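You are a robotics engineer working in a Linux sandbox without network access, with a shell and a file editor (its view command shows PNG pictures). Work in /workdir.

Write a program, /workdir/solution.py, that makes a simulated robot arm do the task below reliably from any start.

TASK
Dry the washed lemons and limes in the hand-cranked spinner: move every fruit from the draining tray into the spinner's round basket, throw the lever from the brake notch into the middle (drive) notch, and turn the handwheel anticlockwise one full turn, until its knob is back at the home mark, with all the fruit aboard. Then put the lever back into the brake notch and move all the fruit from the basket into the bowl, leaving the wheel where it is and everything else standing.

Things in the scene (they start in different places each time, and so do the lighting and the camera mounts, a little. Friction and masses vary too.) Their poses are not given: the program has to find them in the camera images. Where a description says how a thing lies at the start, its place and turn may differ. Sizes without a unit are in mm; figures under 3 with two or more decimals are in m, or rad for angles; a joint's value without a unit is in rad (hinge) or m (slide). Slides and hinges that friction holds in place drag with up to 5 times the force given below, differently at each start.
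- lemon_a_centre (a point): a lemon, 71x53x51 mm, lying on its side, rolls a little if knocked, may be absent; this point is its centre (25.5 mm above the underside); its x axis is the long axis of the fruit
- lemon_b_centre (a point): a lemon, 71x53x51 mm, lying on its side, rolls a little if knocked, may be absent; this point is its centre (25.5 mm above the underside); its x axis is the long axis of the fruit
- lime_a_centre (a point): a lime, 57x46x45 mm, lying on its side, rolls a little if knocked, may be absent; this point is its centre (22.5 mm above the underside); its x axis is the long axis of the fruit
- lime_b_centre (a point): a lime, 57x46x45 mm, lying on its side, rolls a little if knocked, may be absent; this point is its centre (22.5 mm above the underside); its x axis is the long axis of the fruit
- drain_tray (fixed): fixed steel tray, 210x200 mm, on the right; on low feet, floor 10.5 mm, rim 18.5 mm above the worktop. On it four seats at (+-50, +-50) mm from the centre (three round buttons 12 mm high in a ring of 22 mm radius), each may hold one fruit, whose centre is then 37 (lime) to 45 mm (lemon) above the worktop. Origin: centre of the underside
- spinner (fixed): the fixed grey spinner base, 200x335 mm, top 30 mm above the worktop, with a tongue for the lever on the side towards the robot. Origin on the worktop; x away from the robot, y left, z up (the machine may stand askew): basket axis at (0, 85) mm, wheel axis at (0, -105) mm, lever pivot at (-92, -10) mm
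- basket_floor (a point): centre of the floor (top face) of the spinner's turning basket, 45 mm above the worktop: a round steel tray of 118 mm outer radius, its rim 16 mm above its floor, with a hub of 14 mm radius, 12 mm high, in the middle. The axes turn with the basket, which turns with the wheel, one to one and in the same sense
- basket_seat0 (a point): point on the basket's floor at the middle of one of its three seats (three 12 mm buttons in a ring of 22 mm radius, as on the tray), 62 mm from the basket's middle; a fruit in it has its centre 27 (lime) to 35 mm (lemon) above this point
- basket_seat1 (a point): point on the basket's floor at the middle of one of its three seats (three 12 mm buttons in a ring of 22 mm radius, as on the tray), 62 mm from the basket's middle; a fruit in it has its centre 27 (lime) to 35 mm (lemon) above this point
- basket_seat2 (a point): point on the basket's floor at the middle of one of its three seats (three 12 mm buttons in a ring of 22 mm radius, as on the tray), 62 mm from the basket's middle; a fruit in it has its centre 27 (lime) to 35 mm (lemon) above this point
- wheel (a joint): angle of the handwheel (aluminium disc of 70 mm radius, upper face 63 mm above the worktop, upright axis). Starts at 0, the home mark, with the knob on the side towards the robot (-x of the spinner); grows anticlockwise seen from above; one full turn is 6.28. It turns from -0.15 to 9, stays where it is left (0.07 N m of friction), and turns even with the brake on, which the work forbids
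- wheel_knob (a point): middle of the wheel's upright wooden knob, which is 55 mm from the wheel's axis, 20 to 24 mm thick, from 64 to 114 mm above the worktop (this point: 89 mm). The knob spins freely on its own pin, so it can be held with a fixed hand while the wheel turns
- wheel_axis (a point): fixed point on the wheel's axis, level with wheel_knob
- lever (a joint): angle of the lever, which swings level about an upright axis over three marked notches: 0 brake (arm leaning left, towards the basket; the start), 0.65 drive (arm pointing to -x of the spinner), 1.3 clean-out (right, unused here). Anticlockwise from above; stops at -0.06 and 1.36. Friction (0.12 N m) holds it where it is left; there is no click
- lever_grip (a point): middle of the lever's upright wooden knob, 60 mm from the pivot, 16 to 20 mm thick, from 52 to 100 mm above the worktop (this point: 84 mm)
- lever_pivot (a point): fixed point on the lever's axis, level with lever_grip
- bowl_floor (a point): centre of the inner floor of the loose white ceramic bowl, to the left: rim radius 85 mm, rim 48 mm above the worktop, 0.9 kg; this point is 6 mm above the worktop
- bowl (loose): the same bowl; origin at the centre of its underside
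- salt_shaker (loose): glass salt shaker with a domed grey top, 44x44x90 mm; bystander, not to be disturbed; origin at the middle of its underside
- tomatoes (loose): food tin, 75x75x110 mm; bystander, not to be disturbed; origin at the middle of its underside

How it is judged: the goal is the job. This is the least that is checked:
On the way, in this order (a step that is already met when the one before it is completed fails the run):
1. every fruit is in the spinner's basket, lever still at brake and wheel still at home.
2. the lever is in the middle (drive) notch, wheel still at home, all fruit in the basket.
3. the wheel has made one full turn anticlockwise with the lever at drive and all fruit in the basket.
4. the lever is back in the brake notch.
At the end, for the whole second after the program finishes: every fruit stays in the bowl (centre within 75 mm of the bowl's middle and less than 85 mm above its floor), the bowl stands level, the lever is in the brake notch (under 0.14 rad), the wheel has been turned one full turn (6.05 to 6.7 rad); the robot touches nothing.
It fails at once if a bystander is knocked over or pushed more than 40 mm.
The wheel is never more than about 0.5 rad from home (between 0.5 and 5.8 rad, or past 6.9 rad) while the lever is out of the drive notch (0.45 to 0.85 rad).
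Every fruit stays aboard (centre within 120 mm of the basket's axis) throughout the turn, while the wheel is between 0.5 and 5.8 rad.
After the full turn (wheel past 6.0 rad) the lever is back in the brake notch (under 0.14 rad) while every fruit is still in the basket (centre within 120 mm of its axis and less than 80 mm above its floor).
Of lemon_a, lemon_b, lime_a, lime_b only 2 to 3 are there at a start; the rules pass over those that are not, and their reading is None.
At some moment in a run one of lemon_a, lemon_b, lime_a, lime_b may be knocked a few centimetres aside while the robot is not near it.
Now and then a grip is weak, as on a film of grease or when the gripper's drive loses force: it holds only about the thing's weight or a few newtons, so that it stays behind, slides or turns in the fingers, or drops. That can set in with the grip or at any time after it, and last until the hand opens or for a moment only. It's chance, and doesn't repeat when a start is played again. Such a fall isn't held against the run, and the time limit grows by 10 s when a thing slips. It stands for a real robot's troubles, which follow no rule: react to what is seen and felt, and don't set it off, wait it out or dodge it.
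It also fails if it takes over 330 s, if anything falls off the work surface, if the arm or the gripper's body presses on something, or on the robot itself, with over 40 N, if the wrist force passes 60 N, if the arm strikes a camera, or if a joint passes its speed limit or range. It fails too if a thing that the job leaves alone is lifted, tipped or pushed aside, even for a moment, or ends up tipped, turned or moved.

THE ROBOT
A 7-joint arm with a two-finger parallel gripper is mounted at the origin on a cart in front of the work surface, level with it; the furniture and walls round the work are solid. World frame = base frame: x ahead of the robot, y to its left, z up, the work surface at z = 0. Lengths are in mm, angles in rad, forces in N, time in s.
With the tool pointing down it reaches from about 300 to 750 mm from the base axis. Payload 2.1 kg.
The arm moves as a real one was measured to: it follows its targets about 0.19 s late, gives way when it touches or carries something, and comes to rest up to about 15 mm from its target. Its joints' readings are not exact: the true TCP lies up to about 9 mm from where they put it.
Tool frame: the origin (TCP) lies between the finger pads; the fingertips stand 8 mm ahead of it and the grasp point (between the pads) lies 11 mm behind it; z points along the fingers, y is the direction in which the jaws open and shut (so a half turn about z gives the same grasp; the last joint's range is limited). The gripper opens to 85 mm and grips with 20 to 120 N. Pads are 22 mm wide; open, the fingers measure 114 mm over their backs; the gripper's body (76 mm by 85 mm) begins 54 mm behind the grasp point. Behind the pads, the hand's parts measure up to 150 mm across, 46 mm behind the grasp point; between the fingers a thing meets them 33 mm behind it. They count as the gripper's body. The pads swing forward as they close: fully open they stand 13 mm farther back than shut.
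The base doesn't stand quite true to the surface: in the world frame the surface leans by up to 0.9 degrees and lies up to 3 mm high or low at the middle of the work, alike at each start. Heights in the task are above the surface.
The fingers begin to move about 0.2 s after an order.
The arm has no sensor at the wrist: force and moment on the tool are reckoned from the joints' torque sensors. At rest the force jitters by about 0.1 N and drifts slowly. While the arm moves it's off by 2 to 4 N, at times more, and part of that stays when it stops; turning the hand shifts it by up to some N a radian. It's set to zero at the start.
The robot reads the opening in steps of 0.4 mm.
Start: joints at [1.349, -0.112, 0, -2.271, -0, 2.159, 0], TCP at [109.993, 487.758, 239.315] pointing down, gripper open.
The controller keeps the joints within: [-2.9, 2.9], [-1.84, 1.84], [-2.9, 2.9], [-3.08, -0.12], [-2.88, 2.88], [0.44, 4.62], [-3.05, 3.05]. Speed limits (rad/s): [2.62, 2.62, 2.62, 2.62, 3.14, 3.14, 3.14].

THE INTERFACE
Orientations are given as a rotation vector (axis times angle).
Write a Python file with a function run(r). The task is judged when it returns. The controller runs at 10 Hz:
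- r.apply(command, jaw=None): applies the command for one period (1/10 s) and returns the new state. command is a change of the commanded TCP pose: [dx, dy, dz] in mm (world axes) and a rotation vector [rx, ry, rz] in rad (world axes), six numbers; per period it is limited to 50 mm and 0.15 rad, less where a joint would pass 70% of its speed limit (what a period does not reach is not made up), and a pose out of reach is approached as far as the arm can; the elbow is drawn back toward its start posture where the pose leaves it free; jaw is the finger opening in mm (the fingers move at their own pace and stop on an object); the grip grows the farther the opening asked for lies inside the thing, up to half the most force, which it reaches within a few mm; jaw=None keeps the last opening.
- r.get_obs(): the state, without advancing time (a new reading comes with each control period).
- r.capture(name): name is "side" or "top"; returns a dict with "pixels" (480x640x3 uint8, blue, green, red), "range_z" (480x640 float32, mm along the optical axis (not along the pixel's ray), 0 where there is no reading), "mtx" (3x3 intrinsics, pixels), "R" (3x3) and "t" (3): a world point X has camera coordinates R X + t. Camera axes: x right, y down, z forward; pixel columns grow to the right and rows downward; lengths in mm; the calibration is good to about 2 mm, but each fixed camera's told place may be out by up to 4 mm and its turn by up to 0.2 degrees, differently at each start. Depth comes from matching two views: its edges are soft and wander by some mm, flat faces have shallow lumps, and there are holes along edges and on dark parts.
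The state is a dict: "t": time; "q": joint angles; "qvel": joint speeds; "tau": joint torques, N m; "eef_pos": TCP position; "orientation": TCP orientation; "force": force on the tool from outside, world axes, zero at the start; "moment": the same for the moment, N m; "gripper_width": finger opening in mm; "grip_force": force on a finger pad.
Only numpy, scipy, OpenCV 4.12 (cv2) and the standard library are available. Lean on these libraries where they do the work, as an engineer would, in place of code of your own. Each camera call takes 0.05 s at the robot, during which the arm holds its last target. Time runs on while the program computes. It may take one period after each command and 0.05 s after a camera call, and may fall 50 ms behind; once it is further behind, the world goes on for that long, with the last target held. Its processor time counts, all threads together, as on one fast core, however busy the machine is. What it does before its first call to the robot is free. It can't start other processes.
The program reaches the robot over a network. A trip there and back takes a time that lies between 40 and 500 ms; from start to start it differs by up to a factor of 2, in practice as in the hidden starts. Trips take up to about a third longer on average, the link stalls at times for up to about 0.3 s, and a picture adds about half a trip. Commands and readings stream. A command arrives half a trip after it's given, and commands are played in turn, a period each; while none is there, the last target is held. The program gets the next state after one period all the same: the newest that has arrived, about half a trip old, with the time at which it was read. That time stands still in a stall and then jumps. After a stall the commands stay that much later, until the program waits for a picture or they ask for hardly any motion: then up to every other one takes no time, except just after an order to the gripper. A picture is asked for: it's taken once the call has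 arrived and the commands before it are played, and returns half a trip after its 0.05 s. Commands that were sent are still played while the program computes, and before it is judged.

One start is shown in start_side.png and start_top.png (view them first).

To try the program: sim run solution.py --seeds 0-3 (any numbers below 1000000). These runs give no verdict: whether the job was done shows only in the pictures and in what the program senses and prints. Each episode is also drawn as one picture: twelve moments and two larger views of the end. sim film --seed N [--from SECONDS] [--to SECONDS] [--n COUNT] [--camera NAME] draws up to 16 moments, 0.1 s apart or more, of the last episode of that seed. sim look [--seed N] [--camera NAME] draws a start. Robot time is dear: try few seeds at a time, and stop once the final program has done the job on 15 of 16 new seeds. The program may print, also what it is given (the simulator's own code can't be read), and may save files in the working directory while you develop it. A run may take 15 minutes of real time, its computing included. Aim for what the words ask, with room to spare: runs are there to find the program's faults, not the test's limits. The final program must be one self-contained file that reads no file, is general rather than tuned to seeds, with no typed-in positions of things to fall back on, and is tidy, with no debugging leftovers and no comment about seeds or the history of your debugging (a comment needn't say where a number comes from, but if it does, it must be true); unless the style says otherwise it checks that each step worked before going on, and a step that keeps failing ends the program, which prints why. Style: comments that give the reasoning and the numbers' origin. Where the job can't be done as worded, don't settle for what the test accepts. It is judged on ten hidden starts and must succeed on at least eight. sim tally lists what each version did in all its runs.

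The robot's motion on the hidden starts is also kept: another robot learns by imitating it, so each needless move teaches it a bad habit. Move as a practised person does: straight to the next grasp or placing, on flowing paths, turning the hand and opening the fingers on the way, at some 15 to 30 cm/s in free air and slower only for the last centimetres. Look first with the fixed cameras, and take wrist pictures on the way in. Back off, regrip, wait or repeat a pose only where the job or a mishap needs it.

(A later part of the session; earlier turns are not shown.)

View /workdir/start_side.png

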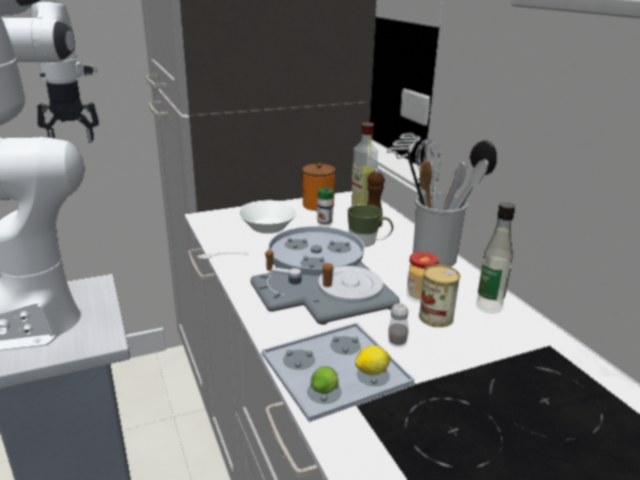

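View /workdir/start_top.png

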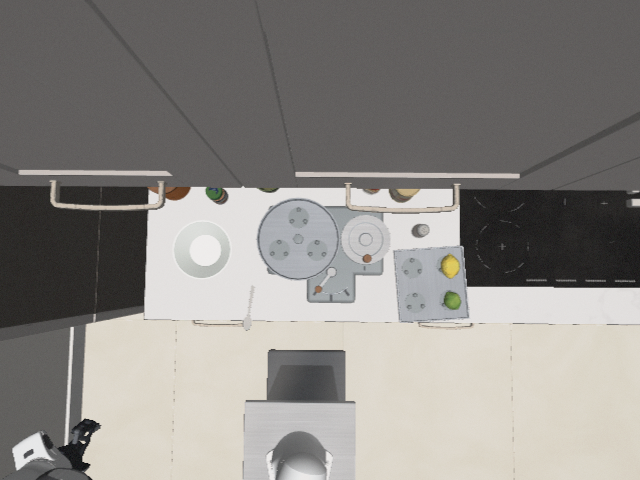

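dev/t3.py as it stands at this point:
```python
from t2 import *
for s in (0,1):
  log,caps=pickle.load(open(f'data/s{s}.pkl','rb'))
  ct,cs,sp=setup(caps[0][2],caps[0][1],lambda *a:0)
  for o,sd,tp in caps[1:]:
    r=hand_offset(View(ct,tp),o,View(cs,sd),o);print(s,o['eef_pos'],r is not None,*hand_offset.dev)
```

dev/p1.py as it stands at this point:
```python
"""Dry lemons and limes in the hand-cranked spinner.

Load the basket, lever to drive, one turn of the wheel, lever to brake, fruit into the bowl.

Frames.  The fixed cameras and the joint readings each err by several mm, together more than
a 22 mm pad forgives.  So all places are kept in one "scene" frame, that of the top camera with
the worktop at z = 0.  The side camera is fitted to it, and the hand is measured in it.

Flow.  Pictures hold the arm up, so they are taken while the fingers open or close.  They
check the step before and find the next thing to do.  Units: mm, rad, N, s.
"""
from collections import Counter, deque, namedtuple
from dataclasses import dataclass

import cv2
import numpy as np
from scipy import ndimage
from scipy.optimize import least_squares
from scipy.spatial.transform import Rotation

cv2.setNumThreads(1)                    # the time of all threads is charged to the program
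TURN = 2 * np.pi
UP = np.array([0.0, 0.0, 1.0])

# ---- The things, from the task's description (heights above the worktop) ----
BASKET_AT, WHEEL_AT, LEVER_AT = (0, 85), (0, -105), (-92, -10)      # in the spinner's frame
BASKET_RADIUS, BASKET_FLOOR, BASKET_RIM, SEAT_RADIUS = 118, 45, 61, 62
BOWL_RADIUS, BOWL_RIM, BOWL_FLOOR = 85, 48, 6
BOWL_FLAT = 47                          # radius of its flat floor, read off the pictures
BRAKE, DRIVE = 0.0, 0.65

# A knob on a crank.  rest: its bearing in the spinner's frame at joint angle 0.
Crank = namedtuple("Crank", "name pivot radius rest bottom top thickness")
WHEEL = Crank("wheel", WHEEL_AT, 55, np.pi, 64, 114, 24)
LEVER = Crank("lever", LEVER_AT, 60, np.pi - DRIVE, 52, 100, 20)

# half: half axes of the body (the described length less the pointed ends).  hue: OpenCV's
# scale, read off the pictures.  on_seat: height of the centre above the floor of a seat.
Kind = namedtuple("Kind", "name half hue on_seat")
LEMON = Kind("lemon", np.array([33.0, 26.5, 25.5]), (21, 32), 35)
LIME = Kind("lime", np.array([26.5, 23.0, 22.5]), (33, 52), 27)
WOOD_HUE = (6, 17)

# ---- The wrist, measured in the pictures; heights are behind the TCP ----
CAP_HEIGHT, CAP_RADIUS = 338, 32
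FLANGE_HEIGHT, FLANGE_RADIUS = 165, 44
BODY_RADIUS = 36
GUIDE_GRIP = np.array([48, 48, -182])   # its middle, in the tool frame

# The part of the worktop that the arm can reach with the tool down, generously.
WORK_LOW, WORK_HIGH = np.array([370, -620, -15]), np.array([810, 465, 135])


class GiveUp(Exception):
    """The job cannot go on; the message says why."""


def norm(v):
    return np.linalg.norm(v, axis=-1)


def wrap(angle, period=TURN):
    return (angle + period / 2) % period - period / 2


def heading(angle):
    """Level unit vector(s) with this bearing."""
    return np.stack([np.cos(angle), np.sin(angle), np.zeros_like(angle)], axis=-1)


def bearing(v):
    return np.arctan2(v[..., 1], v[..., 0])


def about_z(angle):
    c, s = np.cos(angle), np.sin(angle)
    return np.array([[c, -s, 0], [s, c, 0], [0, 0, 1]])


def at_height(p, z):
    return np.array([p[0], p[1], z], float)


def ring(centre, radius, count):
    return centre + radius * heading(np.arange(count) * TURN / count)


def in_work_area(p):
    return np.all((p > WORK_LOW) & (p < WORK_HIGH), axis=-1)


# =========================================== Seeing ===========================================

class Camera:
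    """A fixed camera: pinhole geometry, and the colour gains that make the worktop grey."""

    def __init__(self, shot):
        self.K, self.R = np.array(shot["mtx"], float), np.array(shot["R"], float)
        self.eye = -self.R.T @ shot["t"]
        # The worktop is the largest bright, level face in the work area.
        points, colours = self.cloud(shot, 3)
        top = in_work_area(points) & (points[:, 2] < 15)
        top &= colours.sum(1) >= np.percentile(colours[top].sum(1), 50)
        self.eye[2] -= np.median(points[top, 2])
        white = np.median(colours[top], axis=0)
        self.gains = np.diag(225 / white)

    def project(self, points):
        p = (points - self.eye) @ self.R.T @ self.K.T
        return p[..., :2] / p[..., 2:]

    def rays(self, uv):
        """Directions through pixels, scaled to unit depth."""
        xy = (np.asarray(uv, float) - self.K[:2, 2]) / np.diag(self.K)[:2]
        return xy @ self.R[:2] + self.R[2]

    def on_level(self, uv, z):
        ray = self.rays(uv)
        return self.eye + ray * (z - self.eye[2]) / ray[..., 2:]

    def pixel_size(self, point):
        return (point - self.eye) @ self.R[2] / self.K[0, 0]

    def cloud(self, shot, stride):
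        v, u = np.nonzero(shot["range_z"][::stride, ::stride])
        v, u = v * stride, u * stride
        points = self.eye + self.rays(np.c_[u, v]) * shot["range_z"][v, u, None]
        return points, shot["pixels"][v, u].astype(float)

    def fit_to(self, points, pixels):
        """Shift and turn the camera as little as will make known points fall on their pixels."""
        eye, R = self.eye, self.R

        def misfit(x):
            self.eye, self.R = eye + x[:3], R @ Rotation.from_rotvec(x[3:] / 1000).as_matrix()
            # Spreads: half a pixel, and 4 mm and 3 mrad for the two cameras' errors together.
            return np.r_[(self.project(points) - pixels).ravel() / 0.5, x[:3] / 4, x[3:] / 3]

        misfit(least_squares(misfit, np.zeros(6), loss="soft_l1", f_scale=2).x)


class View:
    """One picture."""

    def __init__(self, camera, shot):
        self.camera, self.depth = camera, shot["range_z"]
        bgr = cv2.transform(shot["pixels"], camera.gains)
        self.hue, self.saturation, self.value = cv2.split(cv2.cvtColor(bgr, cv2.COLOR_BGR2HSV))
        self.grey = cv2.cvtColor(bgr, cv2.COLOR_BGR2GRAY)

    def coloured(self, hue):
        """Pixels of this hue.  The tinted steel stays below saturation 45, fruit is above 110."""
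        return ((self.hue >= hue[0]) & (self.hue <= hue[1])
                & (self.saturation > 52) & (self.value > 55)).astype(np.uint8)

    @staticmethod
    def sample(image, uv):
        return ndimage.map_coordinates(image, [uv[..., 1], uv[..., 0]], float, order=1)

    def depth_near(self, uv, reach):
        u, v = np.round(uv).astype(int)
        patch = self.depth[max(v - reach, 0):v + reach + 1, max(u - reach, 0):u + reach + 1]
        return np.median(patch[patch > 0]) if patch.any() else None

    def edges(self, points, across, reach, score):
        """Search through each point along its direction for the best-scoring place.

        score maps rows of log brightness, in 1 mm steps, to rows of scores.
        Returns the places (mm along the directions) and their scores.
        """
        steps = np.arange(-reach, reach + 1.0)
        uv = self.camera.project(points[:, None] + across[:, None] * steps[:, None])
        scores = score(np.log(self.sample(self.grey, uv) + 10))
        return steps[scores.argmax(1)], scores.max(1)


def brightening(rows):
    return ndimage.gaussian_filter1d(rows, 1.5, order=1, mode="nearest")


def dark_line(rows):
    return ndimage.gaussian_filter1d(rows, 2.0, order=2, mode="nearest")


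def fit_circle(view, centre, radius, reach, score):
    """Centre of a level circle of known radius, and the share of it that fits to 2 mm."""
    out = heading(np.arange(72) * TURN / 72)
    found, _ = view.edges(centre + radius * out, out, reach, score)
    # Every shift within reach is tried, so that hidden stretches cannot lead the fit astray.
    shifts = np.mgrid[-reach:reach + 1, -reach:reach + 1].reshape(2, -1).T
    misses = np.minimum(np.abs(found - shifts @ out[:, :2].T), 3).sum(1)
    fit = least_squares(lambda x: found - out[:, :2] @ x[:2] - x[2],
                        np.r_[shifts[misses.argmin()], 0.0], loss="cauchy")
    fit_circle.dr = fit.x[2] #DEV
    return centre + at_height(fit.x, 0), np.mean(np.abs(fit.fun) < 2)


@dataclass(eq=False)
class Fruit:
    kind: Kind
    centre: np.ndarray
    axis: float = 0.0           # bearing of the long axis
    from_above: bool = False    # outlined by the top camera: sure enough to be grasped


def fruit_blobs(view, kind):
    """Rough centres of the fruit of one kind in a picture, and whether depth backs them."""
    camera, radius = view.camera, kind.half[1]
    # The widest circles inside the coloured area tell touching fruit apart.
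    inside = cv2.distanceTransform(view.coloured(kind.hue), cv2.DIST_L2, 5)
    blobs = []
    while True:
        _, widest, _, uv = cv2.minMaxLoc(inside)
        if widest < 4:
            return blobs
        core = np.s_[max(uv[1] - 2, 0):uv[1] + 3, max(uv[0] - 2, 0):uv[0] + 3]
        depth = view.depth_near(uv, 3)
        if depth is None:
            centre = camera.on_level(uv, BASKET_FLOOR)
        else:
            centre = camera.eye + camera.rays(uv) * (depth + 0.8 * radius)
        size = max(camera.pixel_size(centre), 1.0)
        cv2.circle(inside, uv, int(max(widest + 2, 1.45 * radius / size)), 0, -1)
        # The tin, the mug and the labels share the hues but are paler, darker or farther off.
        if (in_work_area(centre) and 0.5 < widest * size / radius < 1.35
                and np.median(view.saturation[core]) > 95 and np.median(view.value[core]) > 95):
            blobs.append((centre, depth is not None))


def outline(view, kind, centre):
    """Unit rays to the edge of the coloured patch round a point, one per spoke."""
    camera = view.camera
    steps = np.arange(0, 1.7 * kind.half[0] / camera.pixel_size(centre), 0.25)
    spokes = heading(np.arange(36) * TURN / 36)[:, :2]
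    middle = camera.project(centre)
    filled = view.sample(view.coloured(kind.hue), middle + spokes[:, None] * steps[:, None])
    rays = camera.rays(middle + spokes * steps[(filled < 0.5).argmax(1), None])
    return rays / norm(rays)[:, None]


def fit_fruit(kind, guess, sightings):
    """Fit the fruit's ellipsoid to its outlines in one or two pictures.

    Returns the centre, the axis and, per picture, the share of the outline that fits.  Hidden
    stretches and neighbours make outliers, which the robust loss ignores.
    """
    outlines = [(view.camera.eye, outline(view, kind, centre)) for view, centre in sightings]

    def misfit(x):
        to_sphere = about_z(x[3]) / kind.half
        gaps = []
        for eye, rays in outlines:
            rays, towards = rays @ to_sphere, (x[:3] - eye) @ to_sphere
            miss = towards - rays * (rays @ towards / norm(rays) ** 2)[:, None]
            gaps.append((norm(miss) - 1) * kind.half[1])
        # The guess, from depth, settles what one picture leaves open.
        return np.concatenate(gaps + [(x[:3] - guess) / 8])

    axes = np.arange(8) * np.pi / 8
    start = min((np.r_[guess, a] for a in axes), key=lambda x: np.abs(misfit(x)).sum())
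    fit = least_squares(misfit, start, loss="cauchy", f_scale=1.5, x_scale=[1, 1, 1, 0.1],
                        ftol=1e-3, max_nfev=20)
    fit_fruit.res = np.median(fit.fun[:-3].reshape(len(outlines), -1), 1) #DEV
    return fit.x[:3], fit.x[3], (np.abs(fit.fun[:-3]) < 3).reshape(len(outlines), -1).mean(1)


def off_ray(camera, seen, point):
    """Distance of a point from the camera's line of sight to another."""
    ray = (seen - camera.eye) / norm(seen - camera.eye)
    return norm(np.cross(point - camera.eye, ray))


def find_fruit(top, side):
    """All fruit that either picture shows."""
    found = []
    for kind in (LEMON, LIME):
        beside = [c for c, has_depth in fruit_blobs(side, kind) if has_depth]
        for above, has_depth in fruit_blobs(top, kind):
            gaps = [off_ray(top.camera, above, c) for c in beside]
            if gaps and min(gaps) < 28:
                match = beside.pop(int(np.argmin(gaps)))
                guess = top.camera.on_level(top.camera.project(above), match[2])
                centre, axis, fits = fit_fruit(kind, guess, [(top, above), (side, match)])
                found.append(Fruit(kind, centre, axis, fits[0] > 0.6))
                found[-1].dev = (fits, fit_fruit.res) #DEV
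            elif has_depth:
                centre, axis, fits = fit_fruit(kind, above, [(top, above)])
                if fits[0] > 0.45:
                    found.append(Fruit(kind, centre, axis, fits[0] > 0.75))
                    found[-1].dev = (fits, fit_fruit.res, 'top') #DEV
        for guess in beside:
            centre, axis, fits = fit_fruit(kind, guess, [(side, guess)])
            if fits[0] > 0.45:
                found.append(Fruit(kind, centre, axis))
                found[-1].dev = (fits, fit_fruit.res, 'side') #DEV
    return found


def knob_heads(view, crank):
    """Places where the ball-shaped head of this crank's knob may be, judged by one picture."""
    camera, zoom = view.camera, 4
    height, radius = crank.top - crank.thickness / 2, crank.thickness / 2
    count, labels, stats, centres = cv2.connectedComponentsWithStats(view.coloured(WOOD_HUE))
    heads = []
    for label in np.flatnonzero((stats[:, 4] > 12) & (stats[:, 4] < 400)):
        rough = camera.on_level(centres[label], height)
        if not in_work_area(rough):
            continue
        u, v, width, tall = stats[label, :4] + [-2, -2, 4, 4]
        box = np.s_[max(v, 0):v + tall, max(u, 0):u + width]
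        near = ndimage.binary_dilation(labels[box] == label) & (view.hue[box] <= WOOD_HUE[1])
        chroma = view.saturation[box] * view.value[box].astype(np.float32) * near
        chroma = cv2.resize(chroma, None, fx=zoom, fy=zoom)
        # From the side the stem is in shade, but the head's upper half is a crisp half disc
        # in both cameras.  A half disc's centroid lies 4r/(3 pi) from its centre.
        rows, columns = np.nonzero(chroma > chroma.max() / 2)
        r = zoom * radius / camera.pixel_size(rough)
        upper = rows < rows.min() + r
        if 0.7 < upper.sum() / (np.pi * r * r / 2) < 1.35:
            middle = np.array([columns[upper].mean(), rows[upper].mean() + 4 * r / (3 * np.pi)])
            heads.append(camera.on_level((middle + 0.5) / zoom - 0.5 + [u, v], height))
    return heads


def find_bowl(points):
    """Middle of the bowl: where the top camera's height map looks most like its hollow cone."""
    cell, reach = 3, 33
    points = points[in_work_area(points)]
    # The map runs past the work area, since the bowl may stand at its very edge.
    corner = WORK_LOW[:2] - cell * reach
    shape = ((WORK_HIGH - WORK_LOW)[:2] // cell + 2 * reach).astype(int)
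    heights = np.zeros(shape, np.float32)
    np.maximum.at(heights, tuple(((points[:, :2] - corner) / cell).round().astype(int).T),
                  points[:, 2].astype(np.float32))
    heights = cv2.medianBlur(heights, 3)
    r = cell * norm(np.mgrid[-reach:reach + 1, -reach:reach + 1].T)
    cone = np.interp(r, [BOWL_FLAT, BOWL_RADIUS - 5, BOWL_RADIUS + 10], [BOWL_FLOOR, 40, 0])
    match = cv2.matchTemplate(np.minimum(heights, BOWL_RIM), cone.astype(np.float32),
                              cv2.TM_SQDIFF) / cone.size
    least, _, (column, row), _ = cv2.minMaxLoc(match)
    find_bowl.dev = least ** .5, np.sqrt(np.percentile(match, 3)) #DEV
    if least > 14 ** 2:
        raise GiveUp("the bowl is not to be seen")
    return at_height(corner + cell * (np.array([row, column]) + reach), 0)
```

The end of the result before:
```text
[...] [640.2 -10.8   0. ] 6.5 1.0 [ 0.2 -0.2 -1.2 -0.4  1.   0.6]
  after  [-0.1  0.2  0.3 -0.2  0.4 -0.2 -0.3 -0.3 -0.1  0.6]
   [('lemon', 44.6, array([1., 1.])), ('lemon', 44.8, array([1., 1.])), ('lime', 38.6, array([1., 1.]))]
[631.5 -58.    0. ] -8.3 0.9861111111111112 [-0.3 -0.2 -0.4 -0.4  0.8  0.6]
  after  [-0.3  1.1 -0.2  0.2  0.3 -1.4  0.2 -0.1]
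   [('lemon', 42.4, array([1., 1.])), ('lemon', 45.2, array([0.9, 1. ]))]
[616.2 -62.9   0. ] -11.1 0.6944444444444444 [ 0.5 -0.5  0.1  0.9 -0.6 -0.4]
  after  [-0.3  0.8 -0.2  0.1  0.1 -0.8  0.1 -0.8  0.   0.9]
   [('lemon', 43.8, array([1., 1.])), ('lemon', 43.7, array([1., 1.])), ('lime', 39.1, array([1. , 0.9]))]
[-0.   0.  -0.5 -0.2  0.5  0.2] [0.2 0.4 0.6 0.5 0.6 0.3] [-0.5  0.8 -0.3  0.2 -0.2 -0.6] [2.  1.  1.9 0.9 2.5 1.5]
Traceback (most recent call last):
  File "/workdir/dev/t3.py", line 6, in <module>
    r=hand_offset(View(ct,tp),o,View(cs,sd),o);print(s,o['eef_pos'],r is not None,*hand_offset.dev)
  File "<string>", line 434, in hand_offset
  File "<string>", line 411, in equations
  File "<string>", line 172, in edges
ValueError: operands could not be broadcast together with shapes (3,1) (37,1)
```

```bash
cd /workdir; sed -i 's/points\[:, None\] + across\[:, None\] \* steps/points[:, None] + across[..., None, :] * steps/' dev/p1.py; python3 dev/t3.py
```

```text
0 [ 500.  -348.   124.4] True [-0.6  0.8  0. ] [np.int64(29), np.int64(7), np.int64(12)] [36, 9, 12] [ 0.5 -0.1  0.1]
0 [ 502.4 -347.8  120.9] True [-1.3  1.4  0.1] [np.int64(28), np.int64(13), np.int64(24)] [36, 18, 24] [ 0.6  0.1 -0.7]
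0 [ 502.4 -347.9  121. ] True [-1.3  1.4  0.1] [np.int64(28), np.int64(13), np.int64(24)] [36, 18, 24] [ 0.6  0.1 -0.7]
0 [ 521.  -352.4  161.8] True [ 0.5  1.7 -2.1] [np.int64(29), np.int64(14), np.int64(24)] [35, 18, 24] [ 0.7  0.4 -0.3]
0 [677.8  30.8 166.3] False [ 0.6  0.7 -5.5] [np.int64(19), np.int64(15), np.int64(20)] [23, 16, 21] [-0.3  0.3  0.2]
0 [675.7  28.7 127.3] False [ 0.3  0.3 -5.3] [np.int64(18), np.int64(15), np.int64(21)] [22, 16, 21] [-0.7  0.2  0.2]
0 [522.1 249.3 143.9] True [ 0.9  1.4 -5.5] [np.int64(25), np.int64(13), np.int64(19)] [36, 14, 19] [0.5 0.1 0.5]
1 [ 499.9 -347.9  124.7] True [-4.5  6.2 -0.5] [np.int64(30), np.int64(6), np.int64(12)] [35, 9, 12] [ 0.1 -0.2  1.4]
1 [ 502.4 -347.8  121. ] True [-5.2  7.7  0.3] [np.int64(34), np.int64(15), np.int64(24)] [35, 17, 24] [ 0.2 -0.2  0. ]
1 [ 502.4 -347.8  121. ] True [-5.2  7.8  0.3] [np.int64(33), np.int64(15), np.int64(24)] [35, 17, 24] [ 0.2 -0.2  0. ]
1 [ 521.  -352.4  161.8] True [-4.3  6.9 -1.7] [np.int64(31), np.int64(16), np.int64(15)] [35, 18, 24] [-0.   0.1  0.1]
1 [677.8  30.8 166.3] False [-6.4  3.7 -4.9] [np.int64(12), np.int64(16), np.int64(20)] [20, 16, 21] [-1.1 -0.1 -0.4]
1 [675.7  28.7 127.3] False [-6.5  3.4 -4.5] [np.int64(12), np.int64(16), np.int64(21)] [21, 16, 21] [-0.2 -0.  -0.3]
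1 [522.1 249.3 144. ] True [-5.4  2.5 -5.2] [np.int64(24), np.int64(14), np.int64(19)] [36, 14, 19] [0.1 0.  1.3]
```

```bash
cd /workdir; cat > dev/p4.py <<'E'


def solid_points(camera, shot):
    """Points on things that stand up, without the smears that soft depth edges leave."""
    depth = shot["range_z"]
    step = cv2.morphologyEx(depth, cv2.MORPH_GRADIENT, np.ones((3, 3)))
    # The worktop, at its most slanting, steps by some 2 % of the depth over three pixels.
    points, _ = camera.cloud(dict(shot, range_z=depth * (step < 0.015 * depth)), 2)
    return points[in_work_area(points - [40, 0, 0]) & (points[:, 2] > 25)]


def grid(x0, x1, y0, y1, z):
    return np.mgrid[x0:x1 + 1:6, y0:y1 + 1:6, z:z + 1].reshape(3, -1).T.astype(float)


class Scene:
    """What is known of the things on the worktop."""

    def __init__(self, top_shot, side_shot):
        self.top, self.side = Camera(top_shot), Camera(side_shot)
        top, side = View(self.top, top_shot), View(self.side, side_shot)
        self.spinner = Spinner(top)
        self.bowl = find_bowl(self.top.cloud(top_shot, 1)[0])
        self.register_side(top, side)
        self.fruit = self.fruit_on_tray(top, side)
        self.count = Counter(f.kind.name for f in self.fruit)
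        if not self.fruit:
            raise GiveUp("no fruit is to be seen on the tray")

        points = np.vstack([solid_points(self.top, top_shot), solid_points(self.side, side_shot)])
        known = np.vstack([self.fixtures(), *(f.centre for f in self.fruit)])
        self.clutter = points[KDTree(known[:, :2]).query(points[:, :2])[0] > 45]
        self.clutter = np.vstack([self.clutter, grid(400, 800, CUPBOARD_Y, CUPBOARD_Y, 200)])
        self.clutter_tree = KDTree(self.clutter)

    @staticmethod
    def fruit_on_tray(top, side):
        """On the tray a centre is 37 to 45 mm up; look-alikes (lids, labels) are higher."""
        return [f for f in find_fruit(top, side) if f.from_above and f.centre[2] < 65]

    def register_side(self, top, side):
        """Fit the side camera to the knobs and the fruit, whose heights the task gives."""
        points, seen = [], []
        for crank in (WHEEL, LEVER):
            head = self.spinner.knob(crank) - UP * crank.thickness / 2
            for candidate in knob_heads(side, crank):
                if off_ray(self.side, candidate, head) < 20:
                    points.append(head)
                    seen.append(candidate)
        for f in self.fruit_on_tray(top, side):
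            above, beside = (fit_fruit(f.kind, f.centre, [(v, f.centre)])[0] for v in (top, side))
            points.append(self.top.on_level(self.top.project(above), TRAY_FLOOR + f.kind.on_seat))
            seen.append(beside)
        if len(points) < 2:
            raise GiveUp("the two cameras do not show the same things")
        self.side.fit_to(np.array(points), self.side.project(np.array(seen)))

    def in_basket(self, f):
        return (norm((f.centre - self.spinner.basket)[:2]) < BASKET_RADIUS - 8
                and BASKET_FLOOR + 10 < f.centre[2] < BASKET_FLOOR + 75)

    def in_bowl(self, f):
        return norm((f.centre - self.bowl)[:2]) < 68 and f.centre[2] < BOWL_FLOOR + 80

    def update_fruit(self, top, side, held=None):
        """Take in new pictures (top may be None).  Fruit that is hidden is kept in mind."""
        seen = [f for f in find_fruit(top, side) if self.clutter_tree.query(f.centre)[0] > 15
                and self.clutter_tree.query(f.centre + 15 * UP)[0] > 8]
        if held:
            seen = [f for f in seen if norm(f.centre - held.centre) > 38]
        fruit = []
        for kind in (LEMON, LIME):
            wanted = self.count[kind.name] - (held is not None and held.kind is kind)
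            before = [f for f in self.fruit if f.kind is kind]
            now = []
            for f in sorted((f for f in seen if f.kind is kind), key=lambda f: not f.from_above):
                # Two centres cannot be nearer than a fruit is thick: that is one seen twice.
                if all(norm(f.centre - other.centre) > 36 for other in now) and len(now) < wanted:
                    now.append(f)
            for i, f in enumerate(now):
                old = min(before, key=lambda old: norm(old.centre - f.centre), default=None)
                if old and norm(old.centre - f.centre) < 25:
                    before.remove(old)
                    # A side view cannot better a view from above, only confirm it.
                    if (old.from_above and not f.from_above
                            and off_ray(self.side, f.centre, old.centre) < 6):
                        now[i] = old
            before.sort(key=lambda old: -min((norm(old.centre - f.centre) for f in now), default=0))
            fruit += (now + before)[:wanted]
        self.fruit = fruit

    def update_crank(self, crank, views):
        """Read the crank's angle off the first picture that shows its knob."""
        spinner = self.spinner
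        for view in views:
            for head in knob_heads(view, crank):
                angle = spinner.angle_at(crank, head, spinner.angle[crank])
                if norm((head - spinner.knob(crank, angle))[:2]) < 6:
                    self.set_crank(crank, angle)
                    return

    def set_crank(self, crank, angle):
        if crank is WHEEL:              # the basket turns with it, and so does the fruit aboard
            turn, axis = angle - self.spinner.angle[WHEEL], self.spinner.basket
            for f in filter(self.in_basket, self.fruit):
                if abs(wrap(turn)) > 0.1:
                    f.centre, f.axis = axis + about_z(turn) @ (f.centre - axis), f.axis + turn
        self.spinner.angle[crank] = angle

    def fixtures(self):
        """Points on the upper edges and faces of the spinner and the bowl."""
        spinner = self.spinner
        # The base and its tongue, the latter read off the pictures.
        base = np.vstack([grid(-100, 100, -158, 177, 30), grid(-180, -100, -75, 60, 30)])
        rim, wheel = at_height(spinner.basket, BASKET_RIM), spinner.place(WHEEL_AT, WHEEL.bottom)
        return np.vstack([
            spinner.origin + base @ about_z(spinner.yaw).T,
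            ring(rim, BASKET_RADIUS, 120), ring(rim, BASKET_RADIUS - 6, 120),
            ring(rim - 4 * UP, 13, 12), ring(wheel, 70, 72), ring(wheel, 15, 12) + 8 * UP,
            np.linspace(spinner.place(LEVER_AT, 60), at_height(spinner.knob(LEVER), 55), 12),
            ring(spinner.place(LEVER_AT, 60), 13, 12),
            *(ring(spinner.knob(c) - 6 * UP, c.thickness / 2, 12) for c in (WHEEL, LEVER)),
            *(ring(at_height(self.bowl, z), r, 90) for r, z in
              np.linspace([BOWL_FLAT, BOWL_FLOOR], [BOWL_RADIUS, BOWL_RIM], 5))])

    def obstacles(self, near, but=None):
        """Points on everything within a hand's span of a place, except on one fruit."""
        domes = [np.vstack([ring(UP * np.sin(e), np.cos(e), 20) for e in (0, 0.5, 1)])
                 * f.kind.half @ about_z(f.axis).T + f.centre for f in self.fruit if f is not but]
        points = np.vstack([self.clutter, self.fixtures(), *domes])
        return points[norm((points - near)[:, :2]) < 110]


# ========================================== The hand ==========================================

def tip_reach(opening):
    """How far the fingertips stand ahead of the TCP: 8 mm shut, 13 mm less fully open."""
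    return 8 - 13 * (opening / 85) ** 2


def clearance(points, tcp, jaw_axis, opening, width):
    """Least gap between the points and the hand as it comes down open and closes to `width`."""
    across, along, up = ((points - tcp) @ about_z(jaw_axis)).T
    # Half size across the jaws, half size along the pads, and underside of: the fingers open,
    # the fingers closed, their linkage, the gripper's body.
    parts = ((opening / 2 + 15, 12, -tip_reach(opening)), (width / 2 + 15, 12, -tip_reach(width)),
             (max(opening / 2 + 33, 64), 20, 38 - tip_reach(opening)), (43, 38, 65))
    return min(np.max([abs(across) - a, abs(along) - b, c - up], axis=0).min(initial=99)
               for a, b, c in parts)


Grasp = namedtuple("Grasp", "tcp jaw_axis opening cost")


def plan_grasp(scene, fruit):
    """Across the fruit with 12 mm to spare on each side, unless something is in the way."""
    points = scene.obstacles(fruit.centre, but=fruit)
    long, short, _ = fruit.kind.half
    # The tips pass the fruit's middle by 10 mm (lime) to 12 mm and stay above the seat's buttons.
    tcp = fruit.centre - UP * (short - 18)
    options = []
    for skew in np.arange(-5, 7) * np.pi / 12:
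        width = 2 * np.hypot(long * np.sin(skew), short * np.cos(skew))
        for spare, lift in ((24, 0), (14, 0), (24, 4), (14, 4)):
            jaw_axis, opening = fruit.axis + np.pi / 2 + skew, min(width + spare, 85)
            gap = clearance(points, tcp + lift * UP, jaw_axis, opening, width)
            # All in mm of ill-being: a slanting hold, tight jaws, a shallow hold, a near miss.
            cost = ((width - 2 * short) / 2 + abs(skew) + (24 - spare) / 4 + lift / 2
                    + 2 * max(3 - gap, 0))
            options.append(Grasp(tcp + lift * UP, jaw_axis, opening, cost))
    return min(options, key=lambda grasp: grasp.cost)


# =========================================== Moving ===========================================

class Mishap(Exception):
    """A step went wrong in a way that a fresh look and another try may mend."""


def rounded(corners):
    """Points every mm along a polyline whose corners are rounded by parabolas."""
    corners = np.array(corners, float)
    corners = corners[np.r_[True, norm(np.diff(corners, axis=0)) > 0.5]]
    t = np.linspace(0, 1, 150)[:, None]
    pieces = [corners[:1]]
    for i in range(1, len(corners) - 1):
        ends = []
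        for j in (i - 1, i + 1):
            side = corners[j] - corners[i]
            # A side between two corners is shared.  130 mm keeps an arc above its neighbours.
            share = 1 if j in (0, len(corners) - 1) else 0.5
            ends.append(corners[i] + side * min(share, 130 / norm(side)))
        pieces.append((1 - t) ** 2 * ends[0] + 2 * t * (1 - t) * corners[i] + t ** 2 * ends[1])
    return np.vstack(pieces + [corners[-1:]])


def timed_path(start, corners, goal, turn, slow):
    """One (x, y, z, turn so far) per period, from rest to rest.

    The hand goes straight from start to the first corner and from the last to the goal.  It
    turns in between, and takes the last `slow` mm gently.
    """
    line = np.vstack([start, rounded(corners), goal])
    run = np.r_[0, np.cumsum(norm(np.diff(line, axis=0)))]
    s = np.linspace(0, max(run[-1], 1), max(int(run[-1]), 3))
    ds = s[1]
    points = np.column_stack([np.interp(s, run, x) for x in line.T])
    # The turn waits another 20 mm, until the fingers are clear of what they have let go.
    first = min(run[1] + 20, s[-1] / 3)
    part = np.clip((s - first) / max(run[-2] - first, s[-1] / 3), 0, 1)
    turned = turn * part ** 2 * (3 - 2 * part)
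    bend = norm(np.gradient(np.gradient(points, ds, axis=0), ds, axis=0))
    speed = np.minimum(np.sqrt(SIDEWAYS_ACCEL / (ndimage.uniform_filter1d(bend, 9) + 1e-9)),
                       TURN_RATE / (np.abs(np.gradient(turned, ds)) + 1e-9))
    speed = np.minimum(speed, np.where(s > s[-1] - slow, GENTLE_SPEED, SPEED))
    speed[[0, -1]] = 0
    # No faster than it can reach from behind, and than it can brake for what lies ahead.
    gain = 2 * ACCEL * s
    squared = np.minimum(np.minimum.accumulate(speed ** 2 - gain) + gain,
                         np.minimum.accumulate((speed ** 2 + gain)[::-1])[::-1] - gain)
    speed = np.sqrt(np.maximum(squared, 0))
    times = np.r_[0, np.cumsum(2 * ds / (speed[1:] + speed[:-1]))]
    ticks = np.linspace(0, times[-1], int(np.ceil(times[-1] / PERIOD)) + 1)[1:]
    return np.column_stack([np.interp(ticks, times, x) for x in (*points.T, turned)])


class Arm:
    """The arm, commanded in the scene frame with the tool pointing down."""

    def __init__(self, robot):
        self.robot, self.state = robot, robot.get_obs()
        self.sent = np.array(self.state["eef_pos"], float)
        self.yaw = bearing(Rotation.from_rotvec(self.state["orientation"]).as_matrix()[:, 0])
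        self.sightings = []             # (joint readings' TCP, its offset to the scene)
        self.speed = 0.0
        self.least_width = None         # while something is held: below this it is lost

    def offset(self, point):
        """The readings' error changes slowly with the pose, so near sightings count most."""
        if not self.sightings:
            return np.zeros(3)
        places, offsets = np.array(self.sightings).transpose(1, 0, 2)
        return np.average(offsets, axis=0, weights=(norm(places - point) ** 2 + 100 ** 2) ** -2)

    @property
    def tcp(self):
        return self.state["eef_pos"] + self.offset(self.state["eef_pos"])

    @property
    def aim(self):
        return self.sent + self.offset(self.sent)

    @property
    def width(self):
        return self.state["gripper_width"]

    def take(self, state):
        if state["t"] > self.state["t"]:
            moved = norm(state["eef_pos"] - self.state["eef_pos"])
            self.speed = moved / (state["t"] - self.state["t"])
        self.state = state

    def capture(self, name):
        """A picture, and the state that arrives with it, which is of the same moment."""
        shot = self.robot.capture(name)
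        self.take(self.robot.get_obs())
        return shot, self.state

    def step(self, point=None, yaw=None, jaw=None):
        """One period.  Steps stay within the controller's limits, so `sent` stays true."""
        move = np.zeros(3) if point is None else point - self.offset(point) - self.sent
        move *= 45 / max(norm(move), 45)
        turn = 0.0 if yaw is None else np.clip(yaw - self.yaw, -0.145, 0.145)
        self.sent, self.yaw = self.sent + move, self.yaw + turn
        self.take(self.robot.apply([*move, 0, 0, turn], jaw))
        if self.least_width and self.width < self.least_width:
            self.least_width = None
            raise Mishap("it slipped out of the fingers")

    def wait(self, done, periods):
        for _ in range(periods):
            if done():
                break
            self.step()
        return done()

    def yaw_for(self, jaw_axis, point):
        """Of the tool yaws that give this jaw axis, the allowed one nearest to the present."""
        yaws = jaw_axis + np.pi / 2 + np.pi * np.arange(-8, 9)
        # Joint 7 reads bearing minus yaw and ends at 3.05.  On the left the guiding grip, 45
        # degrees clockwise of the tool's x, must not point at the tall cupboard.
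        allowed = (np.abs(yaws - bearing(point)) < 2.4) & ((yaws < 1.4) | (point[1] < 230))
        return min(yaws[allowed], key=lambda yaw: abs(yaw - self.yaw))

    def travel(self, goal, yaw, cruise, rise_to=0.0, fall_from=0.0, jaw=None, land=False):
        """Arch over to the goal: straight up to `rise_to`, straight down from `fall_from`.

        With `land` the way down is gentle, steered onto the goal, and ends at a contact.
        Returns whether it went all the way.
        """
        start, yaw0 = self.aim, self.yaw
        leave, arrive = (at_height(p, max(p[2], z)) for p, z in ((start, rise_to), (goal, fall_from)))
        corners = [leave, arrive]
        if cruise:
            corners[1:1] = [at_height(p, max(p[2], cruise)) for p in (leave, arrive)]
            middle = (corners[1] + corners[2]) / 2
            if norm(middle[:2]) < 360:  # swing out round the arm's base
                corners.insert(2, at_height(400 * middle / norm(middle[:2]), middle[2]))
        path = timed_path(start, corners, goal + SAG * UP * land, yaw - yaw0, 25 * land)
        path[:, 3] += yaw0

        steer, recent, calm = np.zeros(3), deque([np.zeros(3)], LAG), deque(maxlen=4)
        for i in range(len(path) + 12 * land):
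            point = path[min(i, len(path) - 1)]
            miss = goal - self.tcp
            if land and norm(miss[:2]) < 15 and norm((point[:3] - goal)[:2]) < 1:
                # Joint friction leaves the hand some mm off.  Steer that out, allowing for
                # corrections that are sent but cannot show yet.
                if i >= LAG and norm((path[min(i - LAG, len(path) - 1), :3] - goal)[:2]) < 3:
                    recent.append(0.5 * (at_height(miss, 0) - sum(recent)))
                    steer = np.clip(steer + recent[-1], -12, 12)
                if i >= len(path) and abs(miss[2]) < 5 and norm(miss[:2]) < 3.5:
                    break
                # The force reading wanders by some N in motion; a contact is a quick rise.
                if calm and self.state["force"][2] - np.median(calm) > 7:
                    self.step(at_height(self.aim, self.tcp[2] + SAG))
                    return False
            if not calm or self.state["force"][2] - np.median(calm) < 2.5 or not land:
                calm.append(self.state["force"][2])
            if norm(self.state["force"]) > FORCE_LIMIT and i > LAG:
                self.step(self.tcp)
                raise Mishap("the hand ran into something")
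            clear = point[2] > start[2] + 35 or i > len(path) / 3
            self.step(point[:3] + steer, point[3], jaw if clear else None)
        return True


# =========================================== The job ===========================================

class Job:
    def __init__(self, robot):
        self.arm = Arm(robot)
        self.scene = Scene(self.arm.capture("top")[0], self.arm.capture("side")[0])
        self.spinner = self.scene.spinner
        self.dried = False
        self.first_slot = None          # bearing of the first place taken in the bowl

    def work(self):
        failures = Counter()
        while step := self.next_step():
            name, action = step
            say(f"{self.arm.state['t']:.1f} {name}", self.spinner.angle.values(), [(f.kind.name, f.centre.round(), f.from_above) for f in self.scene.fruit]) #DEV
            try:
                action()
            except Mishap as mishap:
                print(f"{name}: {mishap}")
                failures[name] += 1
                if failures[name] > 5:
                    raise GiveUp(f"'{name}' keeps failing: {mishap}") from None
                self.step_back()

    def next_step(self):
        """The next thing to do, by what is known now; None when all is done."""
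        scene, angle = self.scene, self.spinner.angle
        if len(scene.fruit) < scene.count.total():
            return "find all the fruit", self.search
        if not self.dried and not all(map(scene.in_basket, scene.fruit)):
            return "load the basket", self.load
        # The margins lie well inside the notches and the task's 6.05 to 6.7 rad.
        if not -0.15 < angle[WHEEL] - TURN < 0.25:
            if abs(angle[LEVER] - DRIVE) > 0.14:
                return "lever to drive", lambda: self.crank(LEVER, DRIVE)
            return "turn the wheel", lambda: self.crank(WHEEL, TURN)
        if angle[LEVER] > BRAKE + 0.1:
            return "lever to brake", lambda: self.crank(LEVER, BRAKE)
        if not all(map(scene.in_bowl, scene.fruit)):
            return "fill the bowl", self.unload
        if norm(self.arm.aim - self.lookout()) > 20:
            return "check the result", self.step_back
        return None

    # ---- Looking ----

    def look(self, held=None, gripped=None):
        """Use both cameras to bring the hand, the cranks and the fruit up to date."""
        arm, scene = self.arm, self.scene
        top_shot, top_state = arm.capture("top")
        side_shot, side_state = arm.capture("side")
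        top, side = View(scene.top, top_shot), View(scene.side, side_shot)
        if arm.speed < 12:
            offset = hand_offset(top, top_state, side, side_state)
            say("   hand", arm.state["eef_pos"], offset is not None, *hand_offset.dev) #DEV
            if offset is not None:
                arm.sightings.append((side_state["eef_pos"], offset))
        for crank in (WHEEL, LEVER):
            if crank is not gripped:
                scene.update_crank(crank, (top, side))
        scene.update_fruit(top, side, held)

    def glance(self):
        side = View(self.scene.side, self.arm.capture("side")[0])
        self.scene.update_crank(LEVER, [side])
        self.scene.update_fruit(None, side)

    def lookout(self):
        """Drawn back to the worktop's edge, the arm hides nothing from the top camera."""
        return np.array([345, np.clip(self.arm.aim[1], -400, 250), 190])

    def step_back(self):
        """Let go, draw the arm back, and look until nothing rolls any more."""
        arm, scene = self.arm, self.scene
        if arm.width < 30 or arm.state["grip_force"] > 1:
            arm.least_width = None
            arm.step(jaw=arm.width + 20)
            arm.wait(lambda: arm.state["grip_force"] < 1, 6)
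        if norm(arm.aim - self.lookout()) > 20:
            arm.travel(self.lookout(), arm.yaw, CRUISE, rise_to=self.clear_height(arm.aim, 30))
            arm.wait(lambda: arm.speed < 60, 5)
        for _ in range(12):
            before = [f.centre for f in scene.fruit]
            self.look()
            if all(scene.in_bowl(f) or any(norm((f.centre - c)[:2]) < 3 for c in before)
                   for f in scene.fruit):
                break

    def search(self):
        self.step_back()
        if len(self.scene.fruit) < self.scene.count.total():
            raise Mishap("a fruit is nowhere to be seen")

    # ---- Fruit ----

    def clear_height(self, point, least, but=None):
        """The TCP height above a point from which the hand may move sideways."""
        points = self.scene.obstacles(point, but)
        tallest = points[norm((points - point)[:, :2]) < 62, 2].max(initial=0)
        return min(max(point[2] + least, tallest + 22), max(point[2], CRUISE))

    def pick(self, candidates):
        """Grasp the handiest of these fruit.  Returns it, or None if the plan is out of date."""
        arm, scene = self.arm, self.scene
        if not any(f.from_above for f in candidates):
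            raise Mishap("the fruit has moved, or is hidden from above")
        plans = {f: plan_grasp(scene, f) for f in candidates if f.from_above}
        fruit = min(plans, key=lambda f: 20 * plans[f].cost + norm(f.centre - arm.aim))
        grasp = plans[fruit]
        say("   grasp", grasp) #DEV
        if grasp.cost > 30:
            raise Mishap("there is no room for the fingers round the fruit")

        # Stop short for a last look, as the fruit may have been knocked meanwhile.
        yaw = arm.yaw_for(grasp.jaw_axis, grasp.tcp)
        above = at_height(grasp.tcp, self.clear_height(grasp.tcp, 62, fruit))
        arm.travel(above, yaw, CRUISE, self.clear_height(arm.aim, 20), jaw=grasp.opening)
        if arm.sightings:
            self.glance()
        else:                           # the first time, the hand itself has to be measured
            arm.wait(lambda: arm.speed < 25, 8)
            self.look()
        if fruit not in scene.fruit or not self.still_due():
            return None

        if not arm.travel(grasp.tcp, yaw, None, fall_from=above[2] - 25, land=True):
            raise Mishap("a finger met something on the way down")
        scene.fruit.remove(fruit)
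        self.close_on(2 * fruit.kind.half[1], held=fruit)
        say("   held", arm.tcp - grasp.tcp, arm.width, arm.state["grip_force"]) #DEV
        return fruit

    def close_on(self, thickness, **in_hand):
        """Close the fingers, look round meanwhile, and make sure that they hold."""
        arm = self.arm
        # Far enough inside for the full grip, and for a loss to show in the opening.
        arm.step(jaw=max(thickness - 24, 2))
        self.look(**in_hand)
        arm.wait(lambda: arm.state["grip_force"] > 15 or arm.width < 0.7 * thickness, 5)
        if not 0.7 * thickness < arm.width < 1.3 * thickness + 6:
            raise Mishap(f"the fingers closed to {arm.width:.0f} mm, not {thickness:.0f}")
        arm.least_width = 0.7 * thickness

    def put(self, fruit, centre, jaw_axis):
        """Carry the held fruit until its centre is at `centre`, and let go."""
        arm, scene = self.arm, self.scene
        goal = centre + UP * (arm.tcp[2] - fruit.centre[2])
        whole_way = arm.travel(goal, arm.yaw_for(jaw_axis, goal), CRUISE,
                               self.clear_height(arm.aim, 15), goal[2] + 35, land=True)
        say("   put", whole_way, arm.tcp - goal, arm.width, arm.state["force"]) #DEV
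        # A contact on the last stretch only means that the fruit is down sooner.
        opening, arm.least_width = min(arm.width + 16, 85), None
        arm.step(jaw=opening)
        fruit.centre, fruit.axis, fruit.from_above = centre, jaw_axis + np.pi / 2, False
        self.look(held=fruit)
        scene.fruit.append(fruit)
        arm.wait(lambda: arm.width > opening - 6, 5)

    def still_due(self):
        return self.next_step()[0] == self.doing

    def load(self):
        scene = self.scene
        fruit = self.pick([f for f in scene.fruit if not scene.in_basket(f)])
        if not fruit:
            return
        # The nearest free seat; if rolled fruit blocks them all, the roomiest bit of floor.
        def room(spot):
            return min((norm((spot - f.centre)[:2]) for f in scene.fruit), default=np.inf)

        free = [seat for seat in self.spinner.seats() if room(seat) > 66]
        spot = (min(free, key=lambda seat: norm(seat - self.arm.aim)) if free
                else max(ring(self.spinner.basket, SEAT_RADIUS + 6, 36), key=room))
        # About 1 N sideways turns the basket.  So the fruit is let go 3 mm up, not pressed in,
        # and lies with the jaws along a radius, where closing on it later makes no torque.
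        self.put(fruit, spot + UP * (fruit.kind.on_seat + 3), bearing(spot - self.spinner.basket))

    def unload(self):
        arm, scene = self.arm, self.scene
        fruit = self.pick([f for f in scene.fruit if not scene.in_bowl(f)])
        if not fruit:
            return
        self.dried = True
        # Three places round the middle, each fruit pointing at it: then the fingers have room
        # between the neighbours and the sloping wall.
        inside = [f for f in scene.fruit if scene.in_bowl(f)]
        if not inside or self.first_slot is None:
            self.first_slot = wrap(arm.yaw, np.pi)

        def crowding(slot):
            gaps = [norm((scene.bowl + 30 * heading(slot) - f.centre)[:2]) for f in inside]
            turn = arm.yaw_for(slot + np.pi / 2, scene.bowl) - arm.yaw
            return sum(max(48 - gap, 0) for gap in gaps) + 3 * abs(turn)

        slot = min(self.first_slot + np.arange(3) * TURN / 3, key=crowding)
        # 30 mm out, a fruit 11 mm above the floor is still 7 mm from the wall.
        height = BOWL_FLOOR + fruit.kind.half[2] + 11 + 2 * len(inside)
        self.put(fruit, scene.bowl + 30 * heading(slot) + UP * height, slot + np.pi / 2)

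    # ---- Cranks ----

    def crank(self, crank, goal):
        """Take the knob, lead it round to the goal angle, and let go."""
        arm, spinner = self.arm, self.spinner
        # The pads face along the knob's way at the goal, so the end angle does not hang on
        # friction.  The lever's knob does not spin: there the hand turns with it.
        def jaw_axis(angle):
            return spinner.yaw + crank.rest + (angle if crank is LEVER else goal) + np.pi / 2

        # The tips go 22 mm down the knob: past its head, yet above loose fruit and the rim.
        start = spinner.angle[crank]
        knob = spinner.knob(crank) - 15 * UP
        opening = crank.thickness + 28
        yaw = arm.yaw_for(jaw_axis(start), knob)
        if not arm.travel(knob, yaw, CRUISE, self.clear_height(arm.aim, 20), knob[2] + 32,
                          jaw=opening, land=True):
            raise Mishap("a finger met something on the way down")
        say("   at knob", arm.tcp - knob, arm.state["force"]) #DEV
        self.close_on(crank.thickness, gripped=crank)
        say("   closed", arm.tcp - knob, arm.state["force"], arm.width) #DEV
        if self.still_due():
            self.swing(crank, goal, lambda angle: yaw + jaw_axis(angle) - jaw_axis(start))
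        # Aim at where the hand is, so that it does not spring on as the fingers open.
        arm.least_width = None
        arm.step(at_height(arm.tcp, arm.aim[2]), jaw=opening)
        arm.wait(lambda: arm.width > crank.thickness + 1, 8)

    def swing(self, crank, goal, yaw_at):
        """Lead the held knob round its circle until the hand, as measured, is at the goal.

        The arm is soft and the drag unknown, so the target has to run some way ahead.
        """
        arm, spinner, radius = self.arm, self.spinner, crank.radius

        def on_circle(angle):
            return spinner.knob(crank, angle) - 15 * UP

        lead = angle = spinner.angle_at(crank, arm.tcp, spinner.angle[crank])
        way, speed = np.sign(goal - angle), 0.0
        rest = arm.aim - on_circle(lead)        # what the landing had to steer; it fades
        unseen = deque([0.0], LAG)              # steps sent that cannot show in the state yet
        for _ in range(150):
            # Run freely while the target is short of the goal; then creep by what is left.
            left = way * (goal - angle) * radius
            limit = np.sqrt(2 * CRANK_ACCEL * max(way * (goal - lead) * radius, 0) + 25 ** 2)
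            speed = min(speed + CRANK_ACCEL * PERIOD, CRANK_SPEED, limit,
                        max(4 * (left - sum(unseen)), 0))
            unseen.append(speed * PERIOD)
            lead += way * speed * PERIOD / radius
            rest[:2] *= 0.85
            time = arm.state["t"]
            arm.step(on_circle(lead) + rest, yaw_at(lead))
            if arm.state["t"] == time:          # the link stalls: nothing sent has shown
                unseen[-1] += unseen[0]
            angle = spinner.angle_at(crank, arm.tcp, angle)
            self.scene.set_crank(crank, angle)
            say("      sw %.2f lead %.2f ang %.2f r %.1f z %.1f" % (arm.state["t"], lead, angle, norm((arm.tcp - spinner.place(crank.pivot))[:2]), arm.tcp[2]), arm.state["force"], round(arm.width, 1), round(arm.state["grip_force"]), level=2) #DEV
            if way * (goal - angle) * radius < 2:
                return
            if norm(arm.state["force"]) > FORCE_LIMIT or way * (lead - goal) * radius > 35:
                break
        arm.step(arm.tcp)
        raise Mishap(f"the {crank.name} is stuck at {angle:.2f} rad")


def run(r):
    try:
        Job(r).work()
        print("done")
    except GiveUp as reason:
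        print("stopped:", reason)
E
python3 - <<'E'
import re
s=open('/workdir/dev/p1.py').read()+open('/workdir/dev/p2.py').read()+open('/workdir/dev/p3.py').read()+open('/workdir/dev/p4.py').read()
s=s.replace("from scipy.spatial.transform","from scipy.spatial import KDTree\nfrom scipy.spatial.transform")
s=s.replace("BRAKE, DRIVE =","TRAY_FLOOR = 10.5\nBRAKE, DRIVE =")
s=s.replace("CAP_HEIGHT, CAP_RADIUS = 338, 32","CAP_HEIGHT, CAP_RADIUS = 338, 32.5")
s=s.replace("\n\nclass GiveUp","""CUPBOARD_Y = 460                        # side of the tall cupboard at the worktop's left end

# ---- Motion ----
PERIOD = 0.1
LAG = 3                                 # periods until a command shows: 0.19 s and a trip
SPEED, GENTLE_SPEED, CRANK_SPEED = 290, 70, 130
ACCEL, SIDEWAYS_ACCEL, CRANK_ACCEL = 600, 900, 250
TURN_RATE = 1.35                        # the controller allows 1.5 rad/s
SAG = 3                                 # a descent comes to rest this far below its target
CRUISE = 162                            # TCP height at which held fruit clears the 114 mm knob
FORCE_LIMIT = 28                        # the stiffest lever takes 10 N; the task allows 40


class GiveUp""",1)
s=s.replace("        for above, has_depth in fruit_blobs(top, kind):","        for above, has_depth in fruit_blobs(top, kind) if top else ():")
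s=s.replace("            name, action = step\n","            name, action = step\n            self.doing = name\n")
s=s.replace("        self.dried = False\n","        self.doing, self.dried = None, False\n")
s=s.replace("if fruit not in scene.fruit or not self.still_due():","fruit = next((f for f in scene.fruit if f.from_above and f.kind is fruit.kind\n                      and norm(f.centre - fruit.centre) < 6), None)\n        if not fruit or not self.still_due():")
open('/workdir/dev/src.py','w').write(s)
E
cat > dev/rec.py <<'E'


import pickle, os, traceback
np.set_printoptions(precision=1, suppress=True, linewidth=250, legacy='1.25')
LINES=[]
def say(*a, level=1):
    s=' '.join(map(str,a)); LINES.append(s)
_print=print
def print(*a):
    say('>>',*a); _print(*a)
class Rec:
    def __init__(s,r): s.r=r; s.log=[]; s.caps=[]; s.hook=None
    def get_obs(s): return s.r.get_obs()
    def capture(s,n):
        c=s.r.capture(n); s.caps.append((n,c,s.r.get_obs(),len(s.log))); return c
    def apply(s,c,jaw=None):
        if s.hook: c,jaw=s.hook(s,c,jaw)
        o=s.r.apply(c,jaw); s.log.append((np.array(c),jaw,o)); return o
_run=run
def run(r):
    rec=Rec(r); rec.hook=globals().get('HOOK')
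    try: _run(rec)
    except Exception: print(traceback.format_exc())
    end=r.get_obs()['t']
    for n in ('top','side'): rec.capture(n)
    i=0
    while True:
        try: f=open(f'/workdir/data/r{i}.pkl','xb'); break
        except FileExistsError: i+=1
    pickle.dump((rec.log,rec.caps),f); f.close()
    open(f'/workdir/data/r{i}.txt','w').write('\n'.join(LINES)+'\n')
    _print('record',i,'end',round(end,1))
E
cat > dev/mk.sh <<'E'
cd /workdir
cat dev/src.py dev/rec.py $1 > dev/t.py
grep -v '#DEV' dev/src.py > solution.py
E
sh dev/mk.sh; sim run dev/t.py --seeds 0; cat data/r0.txt
```

```text
seed 0: stopped at 49.64 s: the program stopped with an error, or used up its computing time (49.64 s, 0.15 s of it while the program computed)
  peaks (forces smoothed over 0.04 s; joint_speed as a share of its limit): {'wrist_N': 6.69, 'joint_speed': 0.56}
  printed:
    Traceback (most recent call last):
      File "/workdir/dev/t.py", line 1101, in run
        pickle.dump((rec.log,rec.caps),f); f.close()
        ~~~~~~~~~~~^^^^^^^^^^^^^^^^^^^^^^
    OSError: [Errno 27] File too large
    load the basket: the fruit has moved, or is hidden from above
    load the basket: the fruit has moved, or is hidden from above
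    load the basket: the fruit has moved, or is hidden from above
    load the basket: the fruit has moved, or is hidden from above
    load the basket: the fruit has moved, or is hidden from above
    load the basket: the fruit has moved, or is hidden from above
    stopped: 'load the basket' keeps failing: the fruit has moved, or is hidden from above
seed 0 drawn, picture: /workdir/pics/film_15_0.png
1 run
cat: data/r0.txt: No such file or directory
```

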